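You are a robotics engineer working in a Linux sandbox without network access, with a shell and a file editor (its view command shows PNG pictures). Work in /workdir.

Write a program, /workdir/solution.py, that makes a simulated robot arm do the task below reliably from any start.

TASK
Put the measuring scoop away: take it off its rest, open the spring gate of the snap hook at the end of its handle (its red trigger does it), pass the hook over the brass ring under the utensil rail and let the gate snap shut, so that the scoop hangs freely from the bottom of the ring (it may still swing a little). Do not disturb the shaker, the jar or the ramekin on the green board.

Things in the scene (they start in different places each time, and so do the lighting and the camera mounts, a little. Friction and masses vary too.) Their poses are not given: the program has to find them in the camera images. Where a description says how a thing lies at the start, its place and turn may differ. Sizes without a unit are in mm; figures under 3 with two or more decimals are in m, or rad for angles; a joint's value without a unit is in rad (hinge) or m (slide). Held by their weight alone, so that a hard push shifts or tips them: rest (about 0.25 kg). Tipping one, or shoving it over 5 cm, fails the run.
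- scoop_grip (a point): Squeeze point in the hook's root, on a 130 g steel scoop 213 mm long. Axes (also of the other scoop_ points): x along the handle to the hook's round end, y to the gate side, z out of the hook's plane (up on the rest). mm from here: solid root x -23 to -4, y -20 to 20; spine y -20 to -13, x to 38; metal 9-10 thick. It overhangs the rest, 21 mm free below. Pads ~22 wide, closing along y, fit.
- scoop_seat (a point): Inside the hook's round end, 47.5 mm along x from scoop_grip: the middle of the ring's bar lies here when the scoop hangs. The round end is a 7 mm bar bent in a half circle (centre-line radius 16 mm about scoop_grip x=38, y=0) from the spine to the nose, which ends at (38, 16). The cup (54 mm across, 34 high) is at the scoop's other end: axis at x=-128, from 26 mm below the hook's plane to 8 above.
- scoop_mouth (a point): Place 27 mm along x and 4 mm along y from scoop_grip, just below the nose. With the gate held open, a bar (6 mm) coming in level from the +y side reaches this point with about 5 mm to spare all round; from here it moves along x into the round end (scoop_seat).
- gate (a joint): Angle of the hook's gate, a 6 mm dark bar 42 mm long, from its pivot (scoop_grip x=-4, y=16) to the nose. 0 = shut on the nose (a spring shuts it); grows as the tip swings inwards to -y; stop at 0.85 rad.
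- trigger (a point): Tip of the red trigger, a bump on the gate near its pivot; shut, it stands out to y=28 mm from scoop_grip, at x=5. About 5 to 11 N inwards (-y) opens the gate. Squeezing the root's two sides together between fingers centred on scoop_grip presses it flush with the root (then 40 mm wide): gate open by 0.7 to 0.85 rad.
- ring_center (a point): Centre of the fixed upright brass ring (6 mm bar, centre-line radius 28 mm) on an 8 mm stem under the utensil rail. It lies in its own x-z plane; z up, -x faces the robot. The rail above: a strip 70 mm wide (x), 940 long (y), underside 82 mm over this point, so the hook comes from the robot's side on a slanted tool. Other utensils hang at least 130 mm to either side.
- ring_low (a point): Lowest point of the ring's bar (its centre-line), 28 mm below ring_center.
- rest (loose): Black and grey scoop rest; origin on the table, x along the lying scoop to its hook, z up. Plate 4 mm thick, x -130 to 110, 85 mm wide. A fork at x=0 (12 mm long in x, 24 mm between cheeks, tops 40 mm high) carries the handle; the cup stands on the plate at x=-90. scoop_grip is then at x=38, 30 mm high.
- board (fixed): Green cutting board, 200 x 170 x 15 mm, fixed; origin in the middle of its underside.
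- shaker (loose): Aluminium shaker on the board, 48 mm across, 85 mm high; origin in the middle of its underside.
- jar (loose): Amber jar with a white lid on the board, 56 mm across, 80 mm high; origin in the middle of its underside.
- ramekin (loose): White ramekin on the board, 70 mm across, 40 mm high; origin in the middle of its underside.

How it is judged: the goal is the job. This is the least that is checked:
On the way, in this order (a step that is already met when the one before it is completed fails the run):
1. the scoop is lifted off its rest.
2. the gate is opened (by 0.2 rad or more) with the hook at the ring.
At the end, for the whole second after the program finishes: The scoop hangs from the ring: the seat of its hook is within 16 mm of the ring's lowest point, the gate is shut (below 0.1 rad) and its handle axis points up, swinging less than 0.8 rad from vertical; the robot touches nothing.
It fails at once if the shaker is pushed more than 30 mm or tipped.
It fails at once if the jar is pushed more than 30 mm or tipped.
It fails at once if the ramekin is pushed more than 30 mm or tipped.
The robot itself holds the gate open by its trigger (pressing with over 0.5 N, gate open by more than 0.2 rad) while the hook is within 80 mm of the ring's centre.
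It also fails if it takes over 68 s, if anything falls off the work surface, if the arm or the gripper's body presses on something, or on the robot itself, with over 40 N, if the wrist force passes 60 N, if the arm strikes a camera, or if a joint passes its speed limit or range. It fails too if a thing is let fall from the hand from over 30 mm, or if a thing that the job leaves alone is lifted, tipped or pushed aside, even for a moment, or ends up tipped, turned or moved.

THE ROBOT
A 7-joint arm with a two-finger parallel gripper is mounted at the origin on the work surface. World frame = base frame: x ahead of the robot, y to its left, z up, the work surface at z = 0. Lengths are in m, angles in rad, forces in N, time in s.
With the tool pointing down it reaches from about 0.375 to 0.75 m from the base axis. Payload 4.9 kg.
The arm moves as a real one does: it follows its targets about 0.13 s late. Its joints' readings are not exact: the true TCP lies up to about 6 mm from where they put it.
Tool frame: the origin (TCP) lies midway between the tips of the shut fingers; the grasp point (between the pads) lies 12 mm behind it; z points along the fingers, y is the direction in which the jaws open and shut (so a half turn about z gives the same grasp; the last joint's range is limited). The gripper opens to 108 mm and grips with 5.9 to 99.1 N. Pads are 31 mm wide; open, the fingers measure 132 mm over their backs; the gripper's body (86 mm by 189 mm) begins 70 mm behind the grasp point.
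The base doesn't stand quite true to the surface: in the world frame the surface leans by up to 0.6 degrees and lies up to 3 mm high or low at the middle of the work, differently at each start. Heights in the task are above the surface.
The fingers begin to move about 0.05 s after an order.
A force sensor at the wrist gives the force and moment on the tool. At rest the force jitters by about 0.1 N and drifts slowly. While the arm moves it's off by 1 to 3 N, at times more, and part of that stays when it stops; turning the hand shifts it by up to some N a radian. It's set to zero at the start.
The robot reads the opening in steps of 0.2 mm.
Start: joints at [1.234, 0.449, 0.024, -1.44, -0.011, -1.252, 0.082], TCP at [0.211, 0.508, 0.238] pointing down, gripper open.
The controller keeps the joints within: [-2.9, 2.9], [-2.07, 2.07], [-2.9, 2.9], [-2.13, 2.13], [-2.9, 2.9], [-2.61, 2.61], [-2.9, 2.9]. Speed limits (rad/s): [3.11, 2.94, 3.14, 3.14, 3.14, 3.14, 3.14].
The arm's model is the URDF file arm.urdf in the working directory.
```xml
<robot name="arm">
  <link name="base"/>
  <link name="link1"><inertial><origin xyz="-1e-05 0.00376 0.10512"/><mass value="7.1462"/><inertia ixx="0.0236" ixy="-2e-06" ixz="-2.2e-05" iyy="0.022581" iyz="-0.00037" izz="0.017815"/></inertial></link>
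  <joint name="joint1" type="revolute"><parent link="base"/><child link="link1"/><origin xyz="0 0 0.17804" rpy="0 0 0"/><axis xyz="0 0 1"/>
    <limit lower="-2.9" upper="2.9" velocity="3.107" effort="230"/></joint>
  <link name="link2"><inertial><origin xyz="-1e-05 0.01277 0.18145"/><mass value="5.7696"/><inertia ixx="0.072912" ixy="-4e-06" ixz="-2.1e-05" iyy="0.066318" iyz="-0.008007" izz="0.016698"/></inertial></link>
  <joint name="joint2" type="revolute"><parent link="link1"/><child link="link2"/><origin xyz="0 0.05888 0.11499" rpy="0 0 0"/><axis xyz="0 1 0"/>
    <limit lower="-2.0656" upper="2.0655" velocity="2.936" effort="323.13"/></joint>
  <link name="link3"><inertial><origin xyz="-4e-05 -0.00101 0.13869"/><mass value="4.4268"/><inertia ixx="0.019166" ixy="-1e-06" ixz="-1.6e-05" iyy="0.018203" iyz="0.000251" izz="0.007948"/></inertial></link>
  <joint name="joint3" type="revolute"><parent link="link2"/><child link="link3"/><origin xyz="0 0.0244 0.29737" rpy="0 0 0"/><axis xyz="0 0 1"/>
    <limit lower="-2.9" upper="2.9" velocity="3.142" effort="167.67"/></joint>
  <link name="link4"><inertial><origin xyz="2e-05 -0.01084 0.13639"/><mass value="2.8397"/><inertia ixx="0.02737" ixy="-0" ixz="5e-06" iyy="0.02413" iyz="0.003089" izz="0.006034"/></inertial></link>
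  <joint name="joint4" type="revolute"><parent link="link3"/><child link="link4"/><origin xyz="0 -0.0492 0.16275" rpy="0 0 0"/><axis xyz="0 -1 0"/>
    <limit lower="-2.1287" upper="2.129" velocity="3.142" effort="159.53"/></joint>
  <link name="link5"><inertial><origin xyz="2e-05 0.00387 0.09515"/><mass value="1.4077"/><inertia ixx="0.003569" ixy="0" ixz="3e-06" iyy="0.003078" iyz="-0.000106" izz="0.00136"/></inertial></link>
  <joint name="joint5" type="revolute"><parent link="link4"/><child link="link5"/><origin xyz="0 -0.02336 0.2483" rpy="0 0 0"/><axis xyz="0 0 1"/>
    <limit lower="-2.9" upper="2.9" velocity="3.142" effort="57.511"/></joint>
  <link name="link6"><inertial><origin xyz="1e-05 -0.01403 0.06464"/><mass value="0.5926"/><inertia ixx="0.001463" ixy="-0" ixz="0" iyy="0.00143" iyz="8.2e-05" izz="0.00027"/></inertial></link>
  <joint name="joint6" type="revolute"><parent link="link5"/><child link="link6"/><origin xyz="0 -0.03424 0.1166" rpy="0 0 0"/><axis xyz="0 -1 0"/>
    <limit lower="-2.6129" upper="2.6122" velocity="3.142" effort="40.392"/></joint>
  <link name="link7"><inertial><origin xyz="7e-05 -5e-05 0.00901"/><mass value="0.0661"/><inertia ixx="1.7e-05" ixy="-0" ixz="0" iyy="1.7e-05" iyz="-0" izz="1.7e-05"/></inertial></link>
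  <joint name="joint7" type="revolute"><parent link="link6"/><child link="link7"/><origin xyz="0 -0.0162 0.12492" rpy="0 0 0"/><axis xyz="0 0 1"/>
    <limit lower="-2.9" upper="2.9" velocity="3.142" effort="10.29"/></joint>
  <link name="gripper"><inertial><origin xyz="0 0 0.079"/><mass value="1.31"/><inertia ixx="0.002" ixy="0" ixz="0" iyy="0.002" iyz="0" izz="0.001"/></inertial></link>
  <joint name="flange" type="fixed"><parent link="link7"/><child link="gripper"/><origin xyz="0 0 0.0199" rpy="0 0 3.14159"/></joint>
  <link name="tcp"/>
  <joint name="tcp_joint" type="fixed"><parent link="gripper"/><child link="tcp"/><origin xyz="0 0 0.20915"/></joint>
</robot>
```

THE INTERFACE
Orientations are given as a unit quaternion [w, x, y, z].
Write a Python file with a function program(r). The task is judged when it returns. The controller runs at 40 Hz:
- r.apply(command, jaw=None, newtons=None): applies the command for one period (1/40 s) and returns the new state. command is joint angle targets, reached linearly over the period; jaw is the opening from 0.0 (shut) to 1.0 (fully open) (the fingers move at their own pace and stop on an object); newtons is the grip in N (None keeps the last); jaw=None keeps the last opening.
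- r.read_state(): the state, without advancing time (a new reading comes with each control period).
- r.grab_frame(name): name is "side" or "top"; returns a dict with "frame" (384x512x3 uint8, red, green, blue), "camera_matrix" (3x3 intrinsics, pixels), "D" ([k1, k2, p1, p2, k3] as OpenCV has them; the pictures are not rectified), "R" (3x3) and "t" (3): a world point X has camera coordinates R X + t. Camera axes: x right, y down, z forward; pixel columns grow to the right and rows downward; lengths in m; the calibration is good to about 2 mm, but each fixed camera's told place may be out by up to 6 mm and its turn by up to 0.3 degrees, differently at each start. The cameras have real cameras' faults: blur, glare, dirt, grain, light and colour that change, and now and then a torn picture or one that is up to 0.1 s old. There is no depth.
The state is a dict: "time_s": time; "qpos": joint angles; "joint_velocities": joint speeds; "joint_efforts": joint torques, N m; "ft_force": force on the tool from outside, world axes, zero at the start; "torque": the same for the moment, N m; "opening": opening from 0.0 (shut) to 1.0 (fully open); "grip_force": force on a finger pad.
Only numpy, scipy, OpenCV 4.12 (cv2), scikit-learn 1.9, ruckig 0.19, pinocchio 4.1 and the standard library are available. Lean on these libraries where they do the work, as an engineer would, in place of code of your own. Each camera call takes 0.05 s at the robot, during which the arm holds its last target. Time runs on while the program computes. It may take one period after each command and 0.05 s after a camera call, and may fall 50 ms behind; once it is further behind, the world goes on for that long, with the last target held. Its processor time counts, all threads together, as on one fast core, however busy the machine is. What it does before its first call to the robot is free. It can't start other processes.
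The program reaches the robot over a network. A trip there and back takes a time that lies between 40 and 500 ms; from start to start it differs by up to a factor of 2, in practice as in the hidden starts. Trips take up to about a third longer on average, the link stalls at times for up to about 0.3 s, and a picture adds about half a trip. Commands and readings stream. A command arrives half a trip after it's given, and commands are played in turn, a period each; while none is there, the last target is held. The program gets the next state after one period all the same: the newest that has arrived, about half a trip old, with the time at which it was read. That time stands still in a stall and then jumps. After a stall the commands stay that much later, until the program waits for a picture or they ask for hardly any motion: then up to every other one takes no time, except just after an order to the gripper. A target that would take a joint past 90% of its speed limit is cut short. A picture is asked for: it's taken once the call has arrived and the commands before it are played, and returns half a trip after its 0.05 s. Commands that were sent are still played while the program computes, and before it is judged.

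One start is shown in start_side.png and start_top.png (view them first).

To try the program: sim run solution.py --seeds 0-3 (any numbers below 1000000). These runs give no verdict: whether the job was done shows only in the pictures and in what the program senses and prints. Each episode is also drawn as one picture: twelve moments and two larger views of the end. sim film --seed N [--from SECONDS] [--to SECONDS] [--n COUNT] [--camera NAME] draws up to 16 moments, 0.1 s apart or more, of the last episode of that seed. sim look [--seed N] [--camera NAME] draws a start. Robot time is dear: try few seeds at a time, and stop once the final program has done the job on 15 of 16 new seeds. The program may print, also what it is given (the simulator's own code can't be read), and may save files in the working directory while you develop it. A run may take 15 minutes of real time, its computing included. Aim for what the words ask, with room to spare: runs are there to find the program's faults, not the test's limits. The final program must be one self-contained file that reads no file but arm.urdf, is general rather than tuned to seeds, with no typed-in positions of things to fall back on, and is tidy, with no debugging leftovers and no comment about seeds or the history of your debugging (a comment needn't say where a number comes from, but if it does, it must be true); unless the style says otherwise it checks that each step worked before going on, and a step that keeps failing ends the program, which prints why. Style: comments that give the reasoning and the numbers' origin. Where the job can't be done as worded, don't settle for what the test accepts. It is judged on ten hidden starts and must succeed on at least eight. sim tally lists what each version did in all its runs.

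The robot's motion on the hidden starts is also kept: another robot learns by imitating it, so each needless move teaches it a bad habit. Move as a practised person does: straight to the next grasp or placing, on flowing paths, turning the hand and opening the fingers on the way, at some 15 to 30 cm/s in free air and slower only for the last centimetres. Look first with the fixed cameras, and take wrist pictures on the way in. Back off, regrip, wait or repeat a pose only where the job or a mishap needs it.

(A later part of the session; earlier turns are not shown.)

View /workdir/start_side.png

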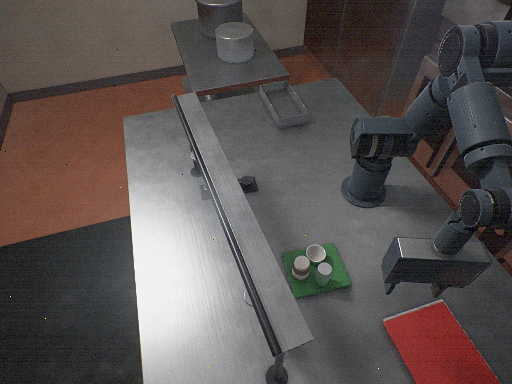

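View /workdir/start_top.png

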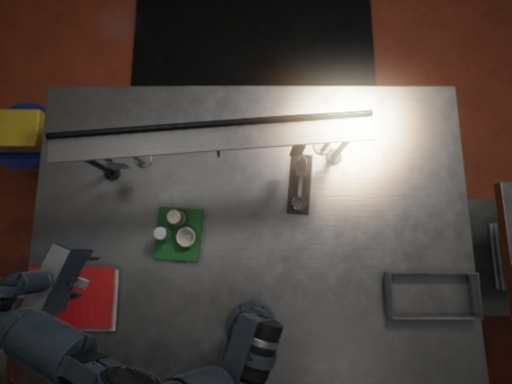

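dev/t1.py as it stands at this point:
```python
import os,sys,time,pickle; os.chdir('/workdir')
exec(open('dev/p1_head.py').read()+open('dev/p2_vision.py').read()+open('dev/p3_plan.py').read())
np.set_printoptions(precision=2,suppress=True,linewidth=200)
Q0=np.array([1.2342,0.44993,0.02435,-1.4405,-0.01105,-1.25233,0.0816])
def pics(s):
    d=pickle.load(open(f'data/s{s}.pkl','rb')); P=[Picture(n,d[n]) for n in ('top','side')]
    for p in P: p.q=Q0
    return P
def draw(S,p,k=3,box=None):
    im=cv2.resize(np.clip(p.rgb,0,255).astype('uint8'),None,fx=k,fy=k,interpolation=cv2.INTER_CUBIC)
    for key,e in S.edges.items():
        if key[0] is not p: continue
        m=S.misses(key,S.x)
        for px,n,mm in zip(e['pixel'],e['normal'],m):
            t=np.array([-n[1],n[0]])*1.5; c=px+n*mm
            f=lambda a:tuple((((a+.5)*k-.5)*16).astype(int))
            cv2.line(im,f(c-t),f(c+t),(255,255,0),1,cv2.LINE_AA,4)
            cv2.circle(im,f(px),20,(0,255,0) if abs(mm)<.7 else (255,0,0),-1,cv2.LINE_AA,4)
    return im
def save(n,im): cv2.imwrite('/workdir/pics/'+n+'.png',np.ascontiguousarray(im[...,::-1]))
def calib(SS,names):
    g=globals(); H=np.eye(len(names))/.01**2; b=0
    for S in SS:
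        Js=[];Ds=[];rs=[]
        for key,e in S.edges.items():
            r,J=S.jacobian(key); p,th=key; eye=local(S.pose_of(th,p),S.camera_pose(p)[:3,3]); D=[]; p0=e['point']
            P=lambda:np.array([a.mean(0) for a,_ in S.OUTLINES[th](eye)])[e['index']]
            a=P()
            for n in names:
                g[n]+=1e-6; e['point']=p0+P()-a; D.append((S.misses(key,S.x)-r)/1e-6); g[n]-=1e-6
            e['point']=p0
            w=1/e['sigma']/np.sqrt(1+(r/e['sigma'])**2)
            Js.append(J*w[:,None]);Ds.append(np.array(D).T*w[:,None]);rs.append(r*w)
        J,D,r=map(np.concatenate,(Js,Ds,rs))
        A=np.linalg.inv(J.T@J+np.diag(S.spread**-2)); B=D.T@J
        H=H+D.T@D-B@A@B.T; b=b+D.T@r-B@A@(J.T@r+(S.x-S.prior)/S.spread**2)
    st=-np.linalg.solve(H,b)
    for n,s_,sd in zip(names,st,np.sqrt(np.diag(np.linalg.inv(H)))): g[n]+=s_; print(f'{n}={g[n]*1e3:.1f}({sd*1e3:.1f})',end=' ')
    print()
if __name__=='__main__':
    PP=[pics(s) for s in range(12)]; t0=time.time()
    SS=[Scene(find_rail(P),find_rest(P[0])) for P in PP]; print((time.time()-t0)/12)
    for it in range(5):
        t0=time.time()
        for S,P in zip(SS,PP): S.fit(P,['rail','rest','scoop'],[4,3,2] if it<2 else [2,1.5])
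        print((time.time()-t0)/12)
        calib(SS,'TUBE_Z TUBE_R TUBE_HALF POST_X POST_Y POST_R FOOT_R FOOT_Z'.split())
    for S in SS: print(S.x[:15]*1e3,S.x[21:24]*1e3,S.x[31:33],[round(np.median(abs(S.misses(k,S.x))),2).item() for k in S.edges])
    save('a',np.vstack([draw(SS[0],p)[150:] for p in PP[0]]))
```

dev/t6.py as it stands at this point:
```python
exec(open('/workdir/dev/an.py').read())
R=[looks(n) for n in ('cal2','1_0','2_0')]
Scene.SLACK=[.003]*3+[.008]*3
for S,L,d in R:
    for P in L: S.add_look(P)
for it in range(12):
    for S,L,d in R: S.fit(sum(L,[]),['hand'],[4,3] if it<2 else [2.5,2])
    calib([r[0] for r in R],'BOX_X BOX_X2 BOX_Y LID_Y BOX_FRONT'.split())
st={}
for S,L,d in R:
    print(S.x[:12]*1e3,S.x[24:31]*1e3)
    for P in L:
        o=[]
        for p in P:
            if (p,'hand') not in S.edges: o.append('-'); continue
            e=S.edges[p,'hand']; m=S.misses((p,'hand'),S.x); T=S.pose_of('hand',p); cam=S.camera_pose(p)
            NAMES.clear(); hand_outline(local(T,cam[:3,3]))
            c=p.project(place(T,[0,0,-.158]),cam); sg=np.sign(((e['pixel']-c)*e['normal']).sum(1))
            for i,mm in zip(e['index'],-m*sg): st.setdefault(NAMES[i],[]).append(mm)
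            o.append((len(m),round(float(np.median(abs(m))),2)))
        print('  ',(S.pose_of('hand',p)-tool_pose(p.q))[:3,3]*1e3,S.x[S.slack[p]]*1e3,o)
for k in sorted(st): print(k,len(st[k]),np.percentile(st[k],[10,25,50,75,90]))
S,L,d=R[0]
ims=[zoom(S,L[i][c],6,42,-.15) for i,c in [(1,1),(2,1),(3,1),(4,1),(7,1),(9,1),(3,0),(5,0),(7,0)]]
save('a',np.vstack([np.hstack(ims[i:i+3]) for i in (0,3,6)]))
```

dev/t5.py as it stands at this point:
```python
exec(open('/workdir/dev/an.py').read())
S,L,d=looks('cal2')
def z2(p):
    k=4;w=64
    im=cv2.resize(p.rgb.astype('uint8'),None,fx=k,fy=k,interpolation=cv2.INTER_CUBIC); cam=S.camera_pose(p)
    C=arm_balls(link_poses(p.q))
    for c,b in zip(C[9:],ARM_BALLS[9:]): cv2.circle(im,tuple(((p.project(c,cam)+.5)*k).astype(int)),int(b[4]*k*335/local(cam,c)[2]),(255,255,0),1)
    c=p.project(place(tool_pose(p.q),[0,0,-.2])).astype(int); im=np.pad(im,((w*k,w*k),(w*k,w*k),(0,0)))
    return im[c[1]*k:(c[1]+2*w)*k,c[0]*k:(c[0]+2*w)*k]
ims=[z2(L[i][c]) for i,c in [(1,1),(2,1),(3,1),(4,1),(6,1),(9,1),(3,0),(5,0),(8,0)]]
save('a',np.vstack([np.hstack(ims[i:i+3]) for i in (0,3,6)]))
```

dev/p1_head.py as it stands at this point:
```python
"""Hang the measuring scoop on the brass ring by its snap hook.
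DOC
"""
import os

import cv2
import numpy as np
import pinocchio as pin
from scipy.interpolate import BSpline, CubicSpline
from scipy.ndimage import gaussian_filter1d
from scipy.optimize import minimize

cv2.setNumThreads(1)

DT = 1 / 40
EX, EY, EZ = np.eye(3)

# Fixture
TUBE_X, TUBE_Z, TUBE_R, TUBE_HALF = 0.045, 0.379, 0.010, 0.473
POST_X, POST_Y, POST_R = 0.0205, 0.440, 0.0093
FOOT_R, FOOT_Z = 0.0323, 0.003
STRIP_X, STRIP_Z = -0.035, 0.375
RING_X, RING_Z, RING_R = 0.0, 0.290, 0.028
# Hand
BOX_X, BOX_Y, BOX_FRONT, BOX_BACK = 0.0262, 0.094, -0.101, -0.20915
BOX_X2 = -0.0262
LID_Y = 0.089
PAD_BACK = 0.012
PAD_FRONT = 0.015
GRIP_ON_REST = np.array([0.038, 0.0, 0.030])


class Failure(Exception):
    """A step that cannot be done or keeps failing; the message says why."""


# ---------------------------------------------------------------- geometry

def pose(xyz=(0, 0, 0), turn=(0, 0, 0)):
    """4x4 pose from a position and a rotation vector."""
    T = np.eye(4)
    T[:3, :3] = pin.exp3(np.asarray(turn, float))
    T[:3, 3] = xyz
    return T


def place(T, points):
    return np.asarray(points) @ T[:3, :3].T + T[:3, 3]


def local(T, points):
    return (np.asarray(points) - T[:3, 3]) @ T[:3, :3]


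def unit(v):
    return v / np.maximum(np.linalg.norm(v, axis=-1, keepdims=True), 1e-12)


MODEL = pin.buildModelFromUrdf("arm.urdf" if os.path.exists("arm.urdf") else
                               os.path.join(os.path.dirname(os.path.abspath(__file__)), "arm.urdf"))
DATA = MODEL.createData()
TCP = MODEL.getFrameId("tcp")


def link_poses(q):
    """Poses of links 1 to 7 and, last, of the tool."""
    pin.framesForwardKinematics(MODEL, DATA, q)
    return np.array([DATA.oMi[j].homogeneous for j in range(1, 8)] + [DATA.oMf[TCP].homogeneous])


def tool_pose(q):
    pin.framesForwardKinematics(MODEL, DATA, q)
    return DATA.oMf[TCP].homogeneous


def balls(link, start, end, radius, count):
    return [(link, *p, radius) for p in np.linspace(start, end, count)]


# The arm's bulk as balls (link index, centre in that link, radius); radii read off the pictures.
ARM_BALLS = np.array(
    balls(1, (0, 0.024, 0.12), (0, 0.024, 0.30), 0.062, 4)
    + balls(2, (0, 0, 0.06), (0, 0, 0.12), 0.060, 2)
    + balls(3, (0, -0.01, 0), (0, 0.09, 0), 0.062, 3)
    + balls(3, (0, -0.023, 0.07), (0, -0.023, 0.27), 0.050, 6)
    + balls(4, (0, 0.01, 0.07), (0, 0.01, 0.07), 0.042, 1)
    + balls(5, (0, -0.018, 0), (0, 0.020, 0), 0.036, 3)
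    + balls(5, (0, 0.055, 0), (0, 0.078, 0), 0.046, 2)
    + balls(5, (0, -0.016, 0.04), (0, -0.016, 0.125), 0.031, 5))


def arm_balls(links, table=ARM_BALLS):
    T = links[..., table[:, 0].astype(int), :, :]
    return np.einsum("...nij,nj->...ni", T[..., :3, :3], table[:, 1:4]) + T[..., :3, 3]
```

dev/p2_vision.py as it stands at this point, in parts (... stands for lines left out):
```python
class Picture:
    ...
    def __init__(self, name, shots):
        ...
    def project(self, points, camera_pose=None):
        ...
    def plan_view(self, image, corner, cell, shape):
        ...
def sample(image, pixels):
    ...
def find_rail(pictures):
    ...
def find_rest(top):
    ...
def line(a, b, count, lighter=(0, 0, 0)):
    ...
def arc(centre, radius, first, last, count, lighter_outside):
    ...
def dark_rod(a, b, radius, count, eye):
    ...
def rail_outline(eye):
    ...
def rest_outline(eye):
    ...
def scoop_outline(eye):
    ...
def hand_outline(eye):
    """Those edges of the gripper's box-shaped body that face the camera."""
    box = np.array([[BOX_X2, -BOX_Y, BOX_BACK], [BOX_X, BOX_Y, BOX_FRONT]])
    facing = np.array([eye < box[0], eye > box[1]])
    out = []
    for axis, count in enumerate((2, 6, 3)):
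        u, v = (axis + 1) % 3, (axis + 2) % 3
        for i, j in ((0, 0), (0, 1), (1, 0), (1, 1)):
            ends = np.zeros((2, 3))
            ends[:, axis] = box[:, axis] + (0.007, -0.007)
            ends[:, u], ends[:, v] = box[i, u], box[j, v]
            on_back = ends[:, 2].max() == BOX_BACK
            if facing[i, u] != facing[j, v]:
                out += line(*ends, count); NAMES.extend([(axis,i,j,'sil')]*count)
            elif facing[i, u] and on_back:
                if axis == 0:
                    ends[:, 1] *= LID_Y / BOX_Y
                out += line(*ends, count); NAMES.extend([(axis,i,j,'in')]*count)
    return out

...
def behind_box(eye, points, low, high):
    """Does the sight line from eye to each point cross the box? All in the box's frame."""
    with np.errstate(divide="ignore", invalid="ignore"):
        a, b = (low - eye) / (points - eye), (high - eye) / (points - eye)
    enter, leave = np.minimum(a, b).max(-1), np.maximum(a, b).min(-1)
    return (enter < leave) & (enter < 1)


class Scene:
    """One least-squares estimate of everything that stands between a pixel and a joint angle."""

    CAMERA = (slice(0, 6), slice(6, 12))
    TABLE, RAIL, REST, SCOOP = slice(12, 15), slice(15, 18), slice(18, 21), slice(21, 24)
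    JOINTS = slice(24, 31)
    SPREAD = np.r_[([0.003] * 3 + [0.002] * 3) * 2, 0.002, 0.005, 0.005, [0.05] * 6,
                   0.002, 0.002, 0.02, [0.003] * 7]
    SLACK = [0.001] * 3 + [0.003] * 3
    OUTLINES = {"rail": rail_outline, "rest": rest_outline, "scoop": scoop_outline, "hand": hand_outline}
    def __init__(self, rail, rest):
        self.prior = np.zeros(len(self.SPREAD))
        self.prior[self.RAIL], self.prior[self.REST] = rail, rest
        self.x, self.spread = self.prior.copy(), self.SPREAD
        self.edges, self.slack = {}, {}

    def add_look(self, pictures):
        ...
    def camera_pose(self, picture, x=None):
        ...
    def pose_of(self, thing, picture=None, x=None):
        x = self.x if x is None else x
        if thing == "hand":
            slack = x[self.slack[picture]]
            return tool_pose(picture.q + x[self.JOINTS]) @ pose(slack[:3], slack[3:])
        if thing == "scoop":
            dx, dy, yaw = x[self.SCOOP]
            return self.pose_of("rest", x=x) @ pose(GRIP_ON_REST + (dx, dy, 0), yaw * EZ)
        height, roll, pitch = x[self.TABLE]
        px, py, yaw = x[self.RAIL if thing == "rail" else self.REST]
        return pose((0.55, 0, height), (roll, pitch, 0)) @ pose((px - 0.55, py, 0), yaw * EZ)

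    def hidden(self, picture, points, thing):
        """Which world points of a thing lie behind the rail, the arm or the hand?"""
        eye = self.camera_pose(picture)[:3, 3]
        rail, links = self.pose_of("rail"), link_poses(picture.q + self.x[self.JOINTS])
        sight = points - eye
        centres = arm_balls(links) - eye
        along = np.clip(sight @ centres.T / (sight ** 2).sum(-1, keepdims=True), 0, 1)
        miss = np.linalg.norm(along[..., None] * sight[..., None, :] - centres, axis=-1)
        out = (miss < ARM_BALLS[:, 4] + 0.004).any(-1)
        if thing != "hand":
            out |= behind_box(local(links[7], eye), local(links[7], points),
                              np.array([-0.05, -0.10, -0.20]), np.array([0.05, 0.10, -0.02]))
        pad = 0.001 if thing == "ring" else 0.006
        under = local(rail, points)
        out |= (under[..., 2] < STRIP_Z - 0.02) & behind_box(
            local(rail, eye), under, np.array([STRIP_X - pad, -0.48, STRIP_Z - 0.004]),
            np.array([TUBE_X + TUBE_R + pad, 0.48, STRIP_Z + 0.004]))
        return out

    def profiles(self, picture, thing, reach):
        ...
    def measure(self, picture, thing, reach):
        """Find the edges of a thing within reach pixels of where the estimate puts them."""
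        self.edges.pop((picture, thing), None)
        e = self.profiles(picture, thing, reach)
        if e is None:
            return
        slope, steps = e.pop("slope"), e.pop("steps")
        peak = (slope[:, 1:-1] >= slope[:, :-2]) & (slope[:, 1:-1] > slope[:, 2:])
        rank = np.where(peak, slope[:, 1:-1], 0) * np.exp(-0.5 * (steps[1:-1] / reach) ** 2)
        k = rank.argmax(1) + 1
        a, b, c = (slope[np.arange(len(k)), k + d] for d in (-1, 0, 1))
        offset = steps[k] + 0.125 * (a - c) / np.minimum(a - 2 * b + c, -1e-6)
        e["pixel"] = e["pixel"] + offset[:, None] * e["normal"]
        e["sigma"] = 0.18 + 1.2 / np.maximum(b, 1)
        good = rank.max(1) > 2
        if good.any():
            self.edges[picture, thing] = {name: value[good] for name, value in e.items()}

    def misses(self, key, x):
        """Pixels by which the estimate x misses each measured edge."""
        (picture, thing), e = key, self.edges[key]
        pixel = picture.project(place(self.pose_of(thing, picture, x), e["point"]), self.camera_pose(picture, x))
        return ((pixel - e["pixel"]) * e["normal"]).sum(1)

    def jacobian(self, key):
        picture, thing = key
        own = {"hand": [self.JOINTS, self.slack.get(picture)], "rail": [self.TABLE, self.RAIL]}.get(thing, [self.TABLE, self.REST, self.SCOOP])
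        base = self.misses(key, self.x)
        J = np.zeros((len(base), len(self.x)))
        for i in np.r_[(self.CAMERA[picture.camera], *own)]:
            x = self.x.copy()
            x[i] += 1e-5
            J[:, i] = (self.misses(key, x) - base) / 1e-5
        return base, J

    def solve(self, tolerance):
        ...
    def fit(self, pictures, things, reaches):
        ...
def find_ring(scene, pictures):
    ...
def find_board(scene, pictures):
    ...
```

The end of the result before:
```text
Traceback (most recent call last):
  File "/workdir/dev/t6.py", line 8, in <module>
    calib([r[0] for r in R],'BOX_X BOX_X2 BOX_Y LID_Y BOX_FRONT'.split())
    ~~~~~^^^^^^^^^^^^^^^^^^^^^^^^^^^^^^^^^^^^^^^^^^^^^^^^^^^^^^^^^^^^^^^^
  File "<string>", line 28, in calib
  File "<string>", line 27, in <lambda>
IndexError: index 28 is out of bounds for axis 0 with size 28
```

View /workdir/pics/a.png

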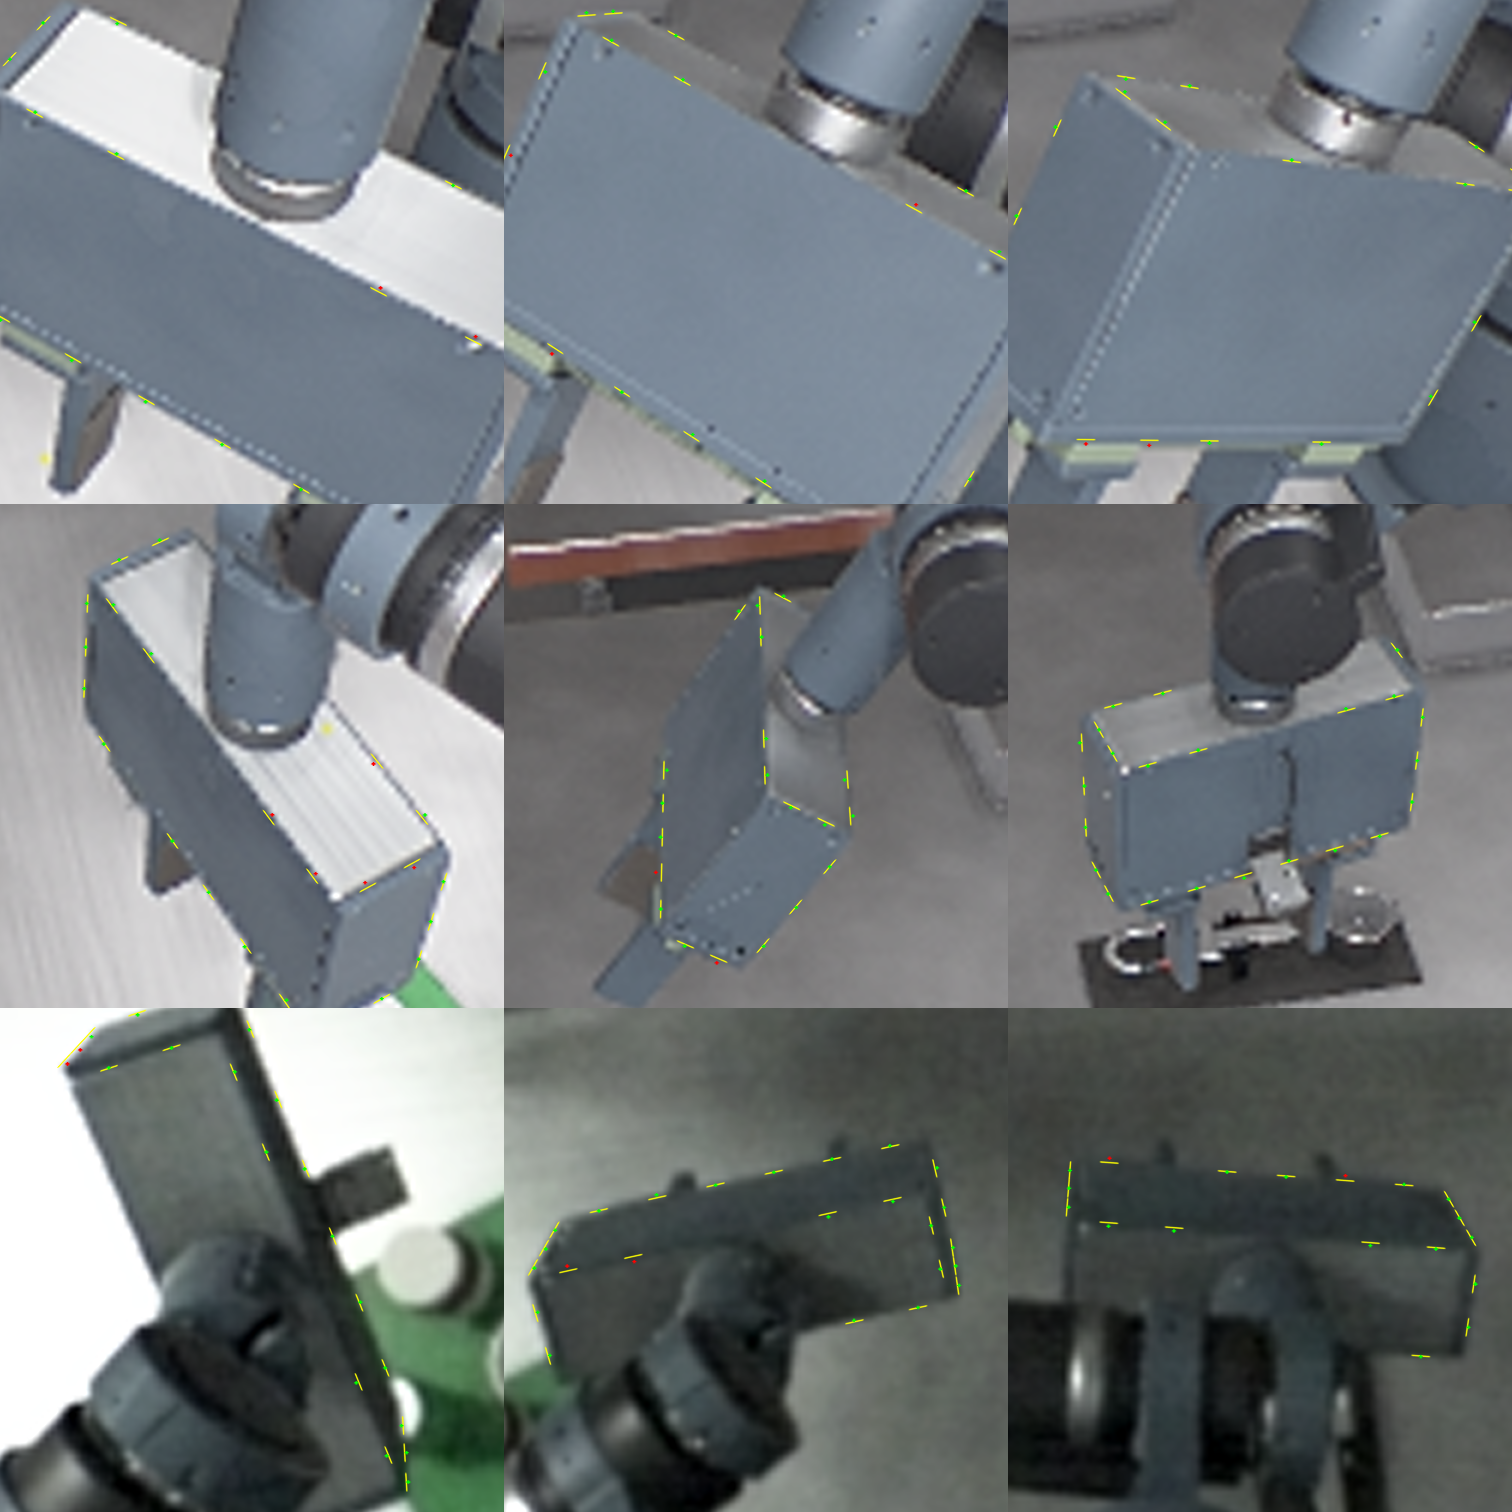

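```bash
cd /workdir/dev; python - <<'E'
s=open('t1.py').read().replace("        Js=[];Ds=[];rs=[]\n","        Js=[];Ds=[];rs=[]\n        for p,th in list(S.edges): S.measure(p,th,2)\n"); open('t1.py','w').write(s)
s=open('t6.py').read().replace("    for P in L:\n        o=[]","    for p,th in list(S.edges): S.measure(p,th,2)\n    for P in L:\n        o=[]"); open('t6.py','w').write(s)
E
python t6.py
```

```text
BOX_X=26.6(1.1) BOX_X2=-25.4(1.1) BOX_Y=94.0(0.1) LID_Y=88.7(0.2) BOX_FRONT=-100.3(0.2) 
BOX_X=26.6(1.1) BOX_X2=-25.2(1.1) BOX_Y=94.0(0.1) LID_Y=88.5(0.2) BOX_FRONT=-100.0(0.2) 
BOX_X=26.5(1.1) BOX_X2=-25.2(1.1) BOX_Y=94.0(0.1) LID_Y=88.5(0.2) BOX_FRONT=-99.7(0.2) 
BOX_X=26.5(1.1) BOX_X2=-25.1(1.1) BOX_Y=94.0(0.1) LID_Y=88.4(0.2) BOX_FRONT=-99.4(0.2) 
BOX_X=26.5(1.1) BOX_X2=-25.0(1.1) BOX_Y=94.0(0.1) LID_Y=88.4(0.2) BOX_FRONT=-99.3(0.2) 
BOX_X=26.5(1.1) BOX_X2=-25.0(1.1) BOX_Y=94.0(0.1) LID_Y=88.4(0.2) BOX_FRONT=-99.2(0.2) 
BOX_X=26.4(1.1) BOX_X2=-25.0(1.1) BOX_Y=94.0(0.1) LID_Y=88.4(0.2) BOX_FRONT=-99.1(0.2) 
BOX_X=26.4(1.1) BOX_X2=-25.0(1.1) BOX_Y=94.0(0.1) LID_Y=88.4(0.2) BOX_FRONT=-99.0(0.2) 
BOX_X=26.4(1.1) BOX_X2=-25.0(1.1) BOX_Y=94.0(0.1) LID_Y=88.4(0.2) BOX_FRONT=-99.0(0.2) 
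BOX_X=26.4(1.1) BOX_X2=-24.9(1.1) BOX_Y=94.0(0.1) LID_Y=88.4(0.2) BOX_FRONT=-98.9(0.2) 
BOX_X=26.4(1.1) BOX_X2=-24.9(1.1) BOX_Y=94.0(0.1) LID_Y=88.4(0.2) BOX_FRONT=-98.9(0.2) 
BOX_X=26.4(1.1) BOX_X2=-24.9(1.1) BOX_Y=94.0(0.1) LID_Y=88.4(0.2) BOX_FRONT=-98.9(0.2) 
[-0.44  3.06  2.57 -1.    0.84 -0.37  3.07 -5.06 -2.17  2.48  2.63  0.74] [ 3.1   1.06  3.59 -0.11  0.29  1.06 -4.56]
   [-1.67  1.8  -1.75] [ 0.51  1.48  0.94  4.85  5.4  -6.55] [(16, 0.16), (24, 0.21)]
   [-0.67  4.88 -0.45] [ 1.94 -0.62 -0.37  5.55  1.36 -5.69] [(15, 0.16), (25, 0.12)]
   [-1.93  2.73 -2.24] [ -1.39   0.6    1.19  -0.03  -4.96 -12.57] [(22, 0.09), (25, 0.28)]
   [-1.13  2.65 -3.16] [-1.51 -0.81  2.29 10.67  1.38  6.06] [(23, 0.2), (24, 0.43)]
   [-0.09  4.04  0.62] [ 1.67 -0.07 -1.48  5.19  2.25 -6.33] [(15, 0.15), (24, 0.11)]
   [ 0.06  3.3  -1.4 ] [ 0.21  0.81  0.9   2.18 -0.54 -3.46] [(24, 0.1), (24, 0.19)]
   [ 0.76  2.89 -0.42] [1.01 0.27 0.07 8.45 4.66 4.6 ] [(20, 0.23), (20, 0.13)]
   [ 1.38  3.55 -0.7 ] [-0.12  0.2   0.07 -0.99  2.08 -3.21] [(19, 0.09), (21, 0.28)]
   [ 2.26  4.93 -0.65] [-0.69 -1.9  -0.18 -0.19 -0.08 -1.95] [(8, 0.13), (17, 0.34)]
   [ 0.93  3.72 -0.19] [-0.62  0.05 -0.5  -5.15  1.14  1.65] [(6, 0.1), (24, 0.1)]
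   [ 0.38  3.2  -0.58] [ 0.7   0.09 -0.11 -0.92  2.12 -4.94] [(11, 0.21), (22, 0.15)]
[ 2.75 -4.26 -1.44  0.6   3.65  1.47  2.36 -1.44 -1.93 -1.94 -1.67  0.81] [ 2.31  1.12  2.12 -0.82 -0.61  0.61 -2.03]
   [-1.81  1.57 -1.12] [ 0.81 -0.11  0.14  1.87  0.25 -6.51] [(16, 0.24), (23, 0.11)]
   [-2.95  3.55 -1.4 ] [-1.52 -1.93  0.51 -0.73 -0.45 -3.55] [(14, 0.18), (12, 0.14)]
   [ 0.04  2.42 -3.73] [-1.73  0.29  2.17 -6.58  3.94 -4.38] [(15, 0.02), (24, 0.21)]
[-1.07  2.8   2.36 -0.25  1.37 -0.7   1.86 -5.35 -3.19  2.7   2.64 -0.13] [ 1.79  1.38  2.62  0.8   0.35  1.58 -1.95]
   [-0.99  1.55 -0.92] [  0.02   1.04   0.3    5.62   4.51 -10.26] [(16, 0.15), (24, 0.2)]
   [ 3.47  3.54 -2.53] [ 1.67 -1.54  1.86  1.58  2.08 -5.93] [(8, 0.06), (18, 0.3)]
   [ 2.77  2.05 -3.19] [-0.86  1.02  3.3  -1.52  4.19  2.33] [(20, 0.11), (23, 0.52)]
(0, 0, 0, 'in') 28 [-0.85 -0.26  0.03  0.08  0.61]
(0, 0, 0, 'sil') 13 [-0.59 -0.17 -0.06  0.04  0.12]
(0, 0, 1, 'sil') 29 [-0.71 -0.2  -0.04  0.23  0.55]
(0, 1, 0, 'in') 26 [-0.5  -0.26 -0.07  0.11  0.16]
(0, 1, 0, 'sil') 29 [-0.68 -0.22 -0.02  0.1   0.24]
(0, 1, 1, 'sil') 26 [-0.25 -0.11  0.06  0.87  0.97]
(1, 0, 0, 'in') 29 [-0.31 -0.23 -0.03  0.04  0.18]
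(1, 0, 0, 'sil') 39 [-0.59 -0.15  0.02  0.32  0.52]
(1, 0, 1, 'in') 73 [-0.33 -0.12 -0.01  0.21  0.86]
(1, 0, 1, 'sil') 23 [-0.78 -0.72 -0.11  0.05  0.23]
(1, 1, 0, 'sil') 53 [-0.49 -0.17 -0.01  0.28  1.2 ]
(1, 1, 1, 'sil') 112 [-0.41 -0.07  0.05  0.55  1.3 ]
(2, 0, 0, 'sil') 35 [-0.44  0.02  0.13  0.18  0.43]
(2, 0, 1, 'sil') 34 [-0.12 -0.06  0.02  0.11  0.15]
(2, 1, 0, 'sil') 32 [-0.8  -0.19 -0.02  0.08  0.36]
(2, 1, 1, 'sil') 61 [-0.34 -0.18 -0.02  0.13  0.25]
```

```bash
cd /workdir/dev; cat > t7.py <<'E'
exec(open('/workdir/dev/an.py').read())
BOX_FRONT=-.099;BOX_X=.0257;BOX_X2=-.0257
S,L,d=looks('cal2')
for P in L: S.add_look(P)
S.fit(sum(L,[]),['hand'],[4,3,2,2,2,2])
def face(p,O,a,b,na,nb):
    i,j=np.mgrid[:na,:nb]*.0003
    px=p.project(place(S.pose_of('hand',p),O+i[...,None]*a+j[...,None]*b),S.camera_pose(p)).astype('float32')
    im=np.clip(cv2.remap(p.rgb,px,None,cv2.INTER_CUBIC),0,255).astype('uint8')
    im[::100,::10]=(255,255,0); im[::10,::100]=(255,255,0); return im
r1=[face(L[i][1],np.array([x,.12,-.24]),EZ,-EY,700,800) for i,x in ((2,.0257),(9,-.0257))]
r2=[face(L[i][1],np.array([-.06,.12,-.20915]),EX,-EY,400,800) for i in (1,4)]
r3=[face(L[i][1],np.array([-.06,y,-.24]),EZ,EX,700,400) for i,y in ((3,.094),(3,-.094),(7,-.094),(10,-.094))]
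save('a',np.vstack([np.hstack(r1),np.hstack(r2),np.hstack(r3)]))
E
python t7.py
```

View /workdir/pics/a.png

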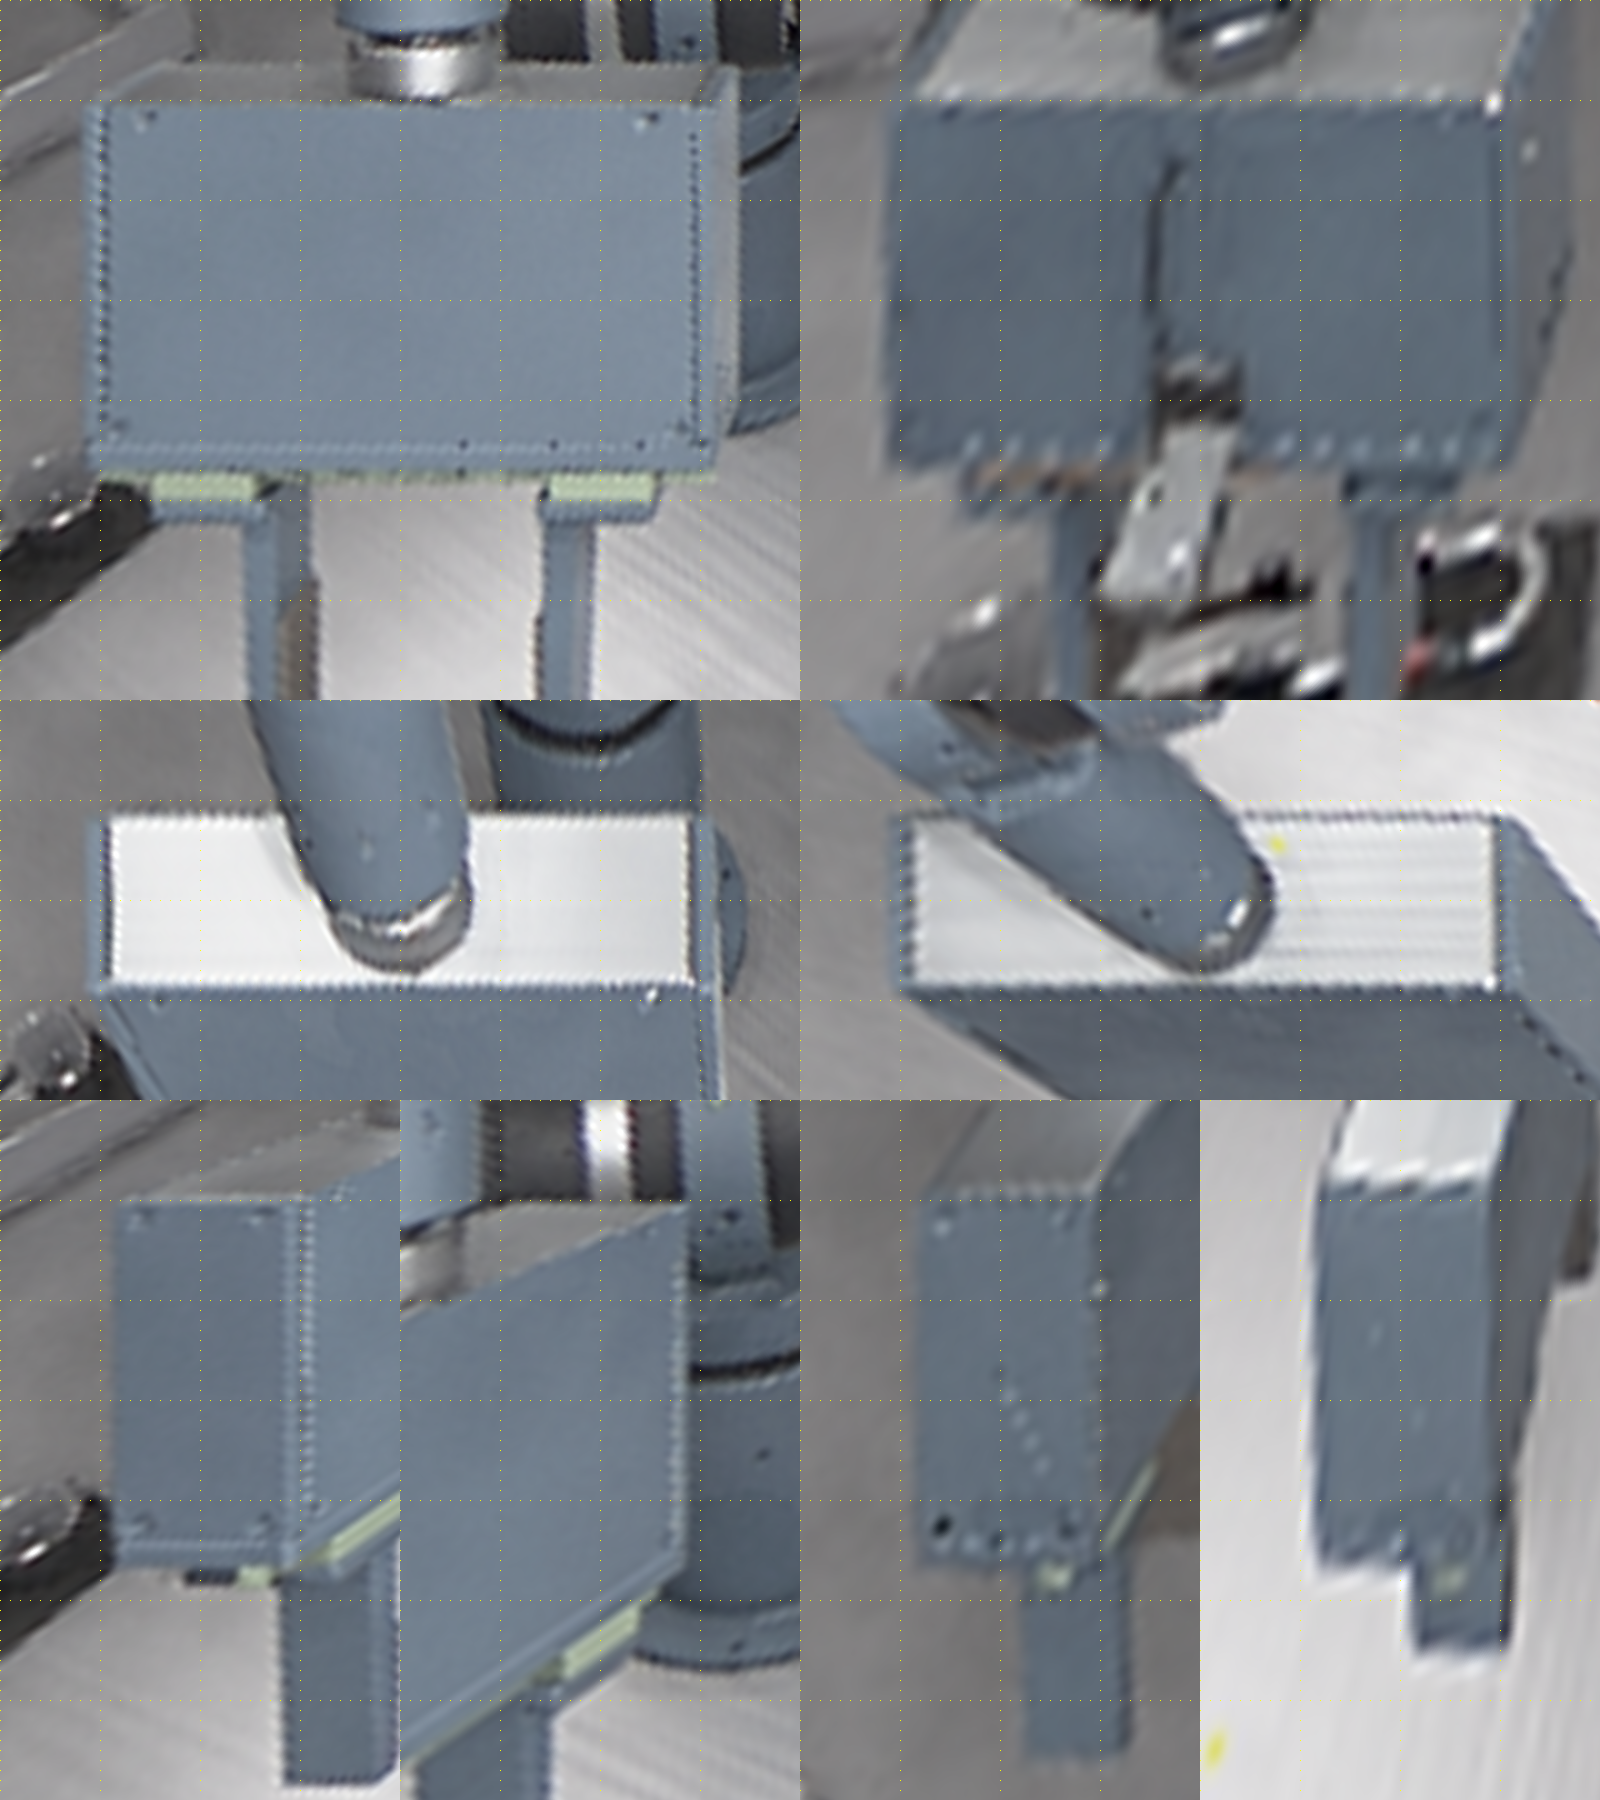

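```bash
cd /workdir/dev; python - <<'E'
s=open('p1_head.py').read().replace("0.0262, 0.094, -0.101, -0.20915","0.026, 0.094, -0.099, -0.209").replace("BOX_X2 = -0.0262\nLID_Y = 0.089","LID_Y = 0.088"); open('p1_head.py','w').write(s)
s=open('p2_vision.py').read()
s=s.replace("; NAMES.extend([(axis,i,j,'sil')]*count)","").replace("; NAMES.extend([(axis,i,j,'in')]*count)","").replace("NAMES=[]\n\n","\n").replace("BOX_X2","-BOX_X")
s=s.replace("JOINTS = slice(24, 31)","JOINTS, HELD = slice(24, 31), slice(31, 34)").replace("[0.003] * 7]","[0.003] * 7, 0.003, 0.0007, 0.002]").replace("0.002, 0.002, 0.02, [","0.001, 0.001, 0.01, [")
s=s.replace("SLACK = [0.001] * 3 + [0.003] * 3","SLACK = [0.001] * 3 + [0.001] * 3")
s=s.replace("self.edges, self.slack = {}, {}","self.edges, self.slack, self.in_hand = {}, {}, None")
s=s.replace('''        if thing == "scoop":
''','''        if thing == "held":
            return self.pose_of("hand", picture, x) @ self.in_hand @ pose(x[self.HELD])
        if thing == "scoop":
''')
s=s.replace('''        own = {"hand": [self.JOINTS, self.slack.get(picture)], "rail": [self.TABLE, self.RAIL]}.get(thing, [self.TABLE, self.REST, self.SCOOP])
''','''        if thing in ("hand", "held"):
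            own = self.JOINTS, self.slack[picture], self.HELD
        else:
            own = self.TABLE, self.RAIL, self.REST, self.SCOOP
''')
s=s.replace('e["sigma"] = 0.18 +','e["sigma"] = (0.35 if thing == "hand" else 0.18) +')
s=s.replace('''        if thing != "hand":
            out |= behind_box(local(links[7], eye), local(links[7], points),
                              np.array([-0.05, -0.10, -0.20]), np.array([0.05, 0.10, -0.02]))''','''        if thing != "hand":
            for low, high in HAND_BOXES:
                out |= behind_box(local(links[7], eye), local(links[7], points), low, high)''')
s=s.replace('''class Scene:''','''HAND_BOXES = np.array([[(-0.030, -0.098, -0.21), (0.030, 0.098, -0.085)],
                       [(-0.062, -0.020, -0.13), (0.000, 0.020, -0.075)],
                       [(-0.019, -0.068, -0.09), (0.019, 0.068, 0.003)]])


class Scene:''')
s=s.replace('''    def misses(self''','''    def measure_hook(self, picture):
        """Find the round end of the held hook near where the estimate puts it. Polished steel is darker than
        the table in some places and brighter in others, so only the size of the contrast counts."""
        T, camera = self.pose_of("held", picture), self.camera_pose(picture)
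        angles = np.radians(np.linspace(-100, 90, 39))
        bend = np.c_[0.038 + 0.016 * np.cos(angles), 0.016 * np.sin(angles), 0 * angles]
        seen = ~self.hidden(picture, place(T, bend), "held")
        if seen.mean() < 0.5:
            return 0.0
        grey = np.uint8(np.clip(picture.grey, 0, 255))
        ground = cv2.medianBlur(grey, 9)
        contrast = cv2.GaussianBlur(np.sqrt(abs(picture.grey - ground) / (ground + 10.0)).astype(np.float32), (0, 0), 0.6)
        steps = np.arange(-3.5, 3.51, 0.1)
        shifts = np.stack(np.meshgrid(steps, steps), -1).reshape(-1, 2)
        pixels = picture.project(place(T, bend[seen]), camera)
        score = sample(contrast, pixels + shifts[:, None]).mean(1)
        shift = shifts[score.argmax()]
        strength = score.max() - np.median(score)
        if strength > 0.05 and abs(shift).max() < 3.4:
            middle = np.array([[0.038, 0, 0]] * 2)
            self.edges[picture, "held"] = dict(point=middle, normal=np.eye(2), sigma=np.full(2, 0.35),
                                               pixel=picture.project(place(T, middle), camera) + shift)
        self.dbg = shift, strength, seen.mean()
        return strength

    def misses(self''')
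open('p2_vision.py','w').write(s)
E
cat > t8.py <<'E'
exec(open('/workdir/dev/an.py').read())
np.set_printoptions(precision=1)
ims=[]
for n in sys.argv[1:]:
    S,L,d=looks(n); print(n,{k:round(float(v),2) for k,v in d['info'].items()})
    for i,P in enumerate(L[:3]):
        S.add_look(P); b=S.pose_of('hand',P[0]); S.fit(P,['hand'],[4,3,2,1.5] if i==0 else [3,2,1.5]); T=S.pose_of('hand',P[0])
        print('   err',(T-tool_pose(P[0].q))[:3,3]*1e3,'chg',(T-b)[:3,3]*1e3,[(len(m:=S.misses((p,'hand'),S.x)),round(float(np.median(abs(m))),2)) for p in P if (p,'hand') in S.edges])
    if len(L)<3: continue
    S.in_hand=np.linalg.inv(tool_in_scoop(d['info']['lean'])); S.dbg=None; S.measure_hook(P[0]); S.solve(2); print('   hook',S.dbg,S.x[S.HELD]*1e3)
    p=P[0]; T=S.pose_of('held',p); cam=S.camera_pose(p); c=p.project(place(T,[.025,0.01,0]),cam).astype(int); k=10; w=19
    im=p.rgb[c[1]-w:c[1]+w,c[0]-w:c[0]+w]; im=cv2.resize(np.clip((im-im.min())*255/np.ptp(im),0,255).astype('uint8'),None,fx=k,fy=k,interpolation=cv2.INTER_CUBIC)
    a=np.radians(np.linspace(-90,90,9)); pts=np.r_[np.c_[.038+.016*np.cos(a),.016*np.sin(a),0*a],[[-.004+t*np.cos(.78),.016-t*np.sin(.78),0] for t in(.02,.03,.042)]]
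    ry=find_ring(S,L[0])[0]; a=np.radians(np.arange(120,280,20))
    for X in np.r_[place(T,pts),place(S.pose_of('rail'),np.c_[RING_R*np.cos(a),0*a+ry,RING_Z+RING_R*np.sin(a)])]: cv2.circle(im,tuple(((p.project(X,cam)-c+w+.5)*k).astype(int)),2,(255,255,0),-1)
    ims.append(im)
while len(ims)%4: ims.append(ims[0]*0)
save('a',np.vstack([np.hstack(ims[i:i+4]) for i in range(0,len(ims),4)]))
E
python t8.py 1_0 2_0
```

View /workdir/pics/a.png

```text
1_0 {'lean': 0.0, 'slant': 0.7, 'ring_y': -0.01, 'pick_gap': 0.05}
   err [-3.2  2.2 -1.5] chg [-3.2  2.2 -1.5] [(15, 0.28), (23, 0.16)]
   err [-2.6  2.5 -1.6] chg [-1.4 -1.  -0.4] [(13, 0.22), (12, 0.32)]
   err [-0.5  2.5 -1.9] chg [-0.1 -1.  -0.3] [(15, 0.13), (24, 0.26)]
   hook None [0. 0. 0.]
2_0 {'lean': 0.0, 'slant': 0.77, 'ring_y': 0.04, 'pick_gap': 0.16}
   err [ 0.1  0.5 -2. ] chg [ 0.1  0.5 -2. ] [(16, 0.32), (22, 0.22)]
   err [ 1.4  3.4 -1.9] chg [ 1.7  2.8 -0.4] [(9, 0.07), (17, 0.25)]
   err [-0.   2.4 -1.4] chg [-0.3 -1.1  0.2] [(17, 0.16), (23, 0.41)]
   hook None [0. 0. 0.]
```

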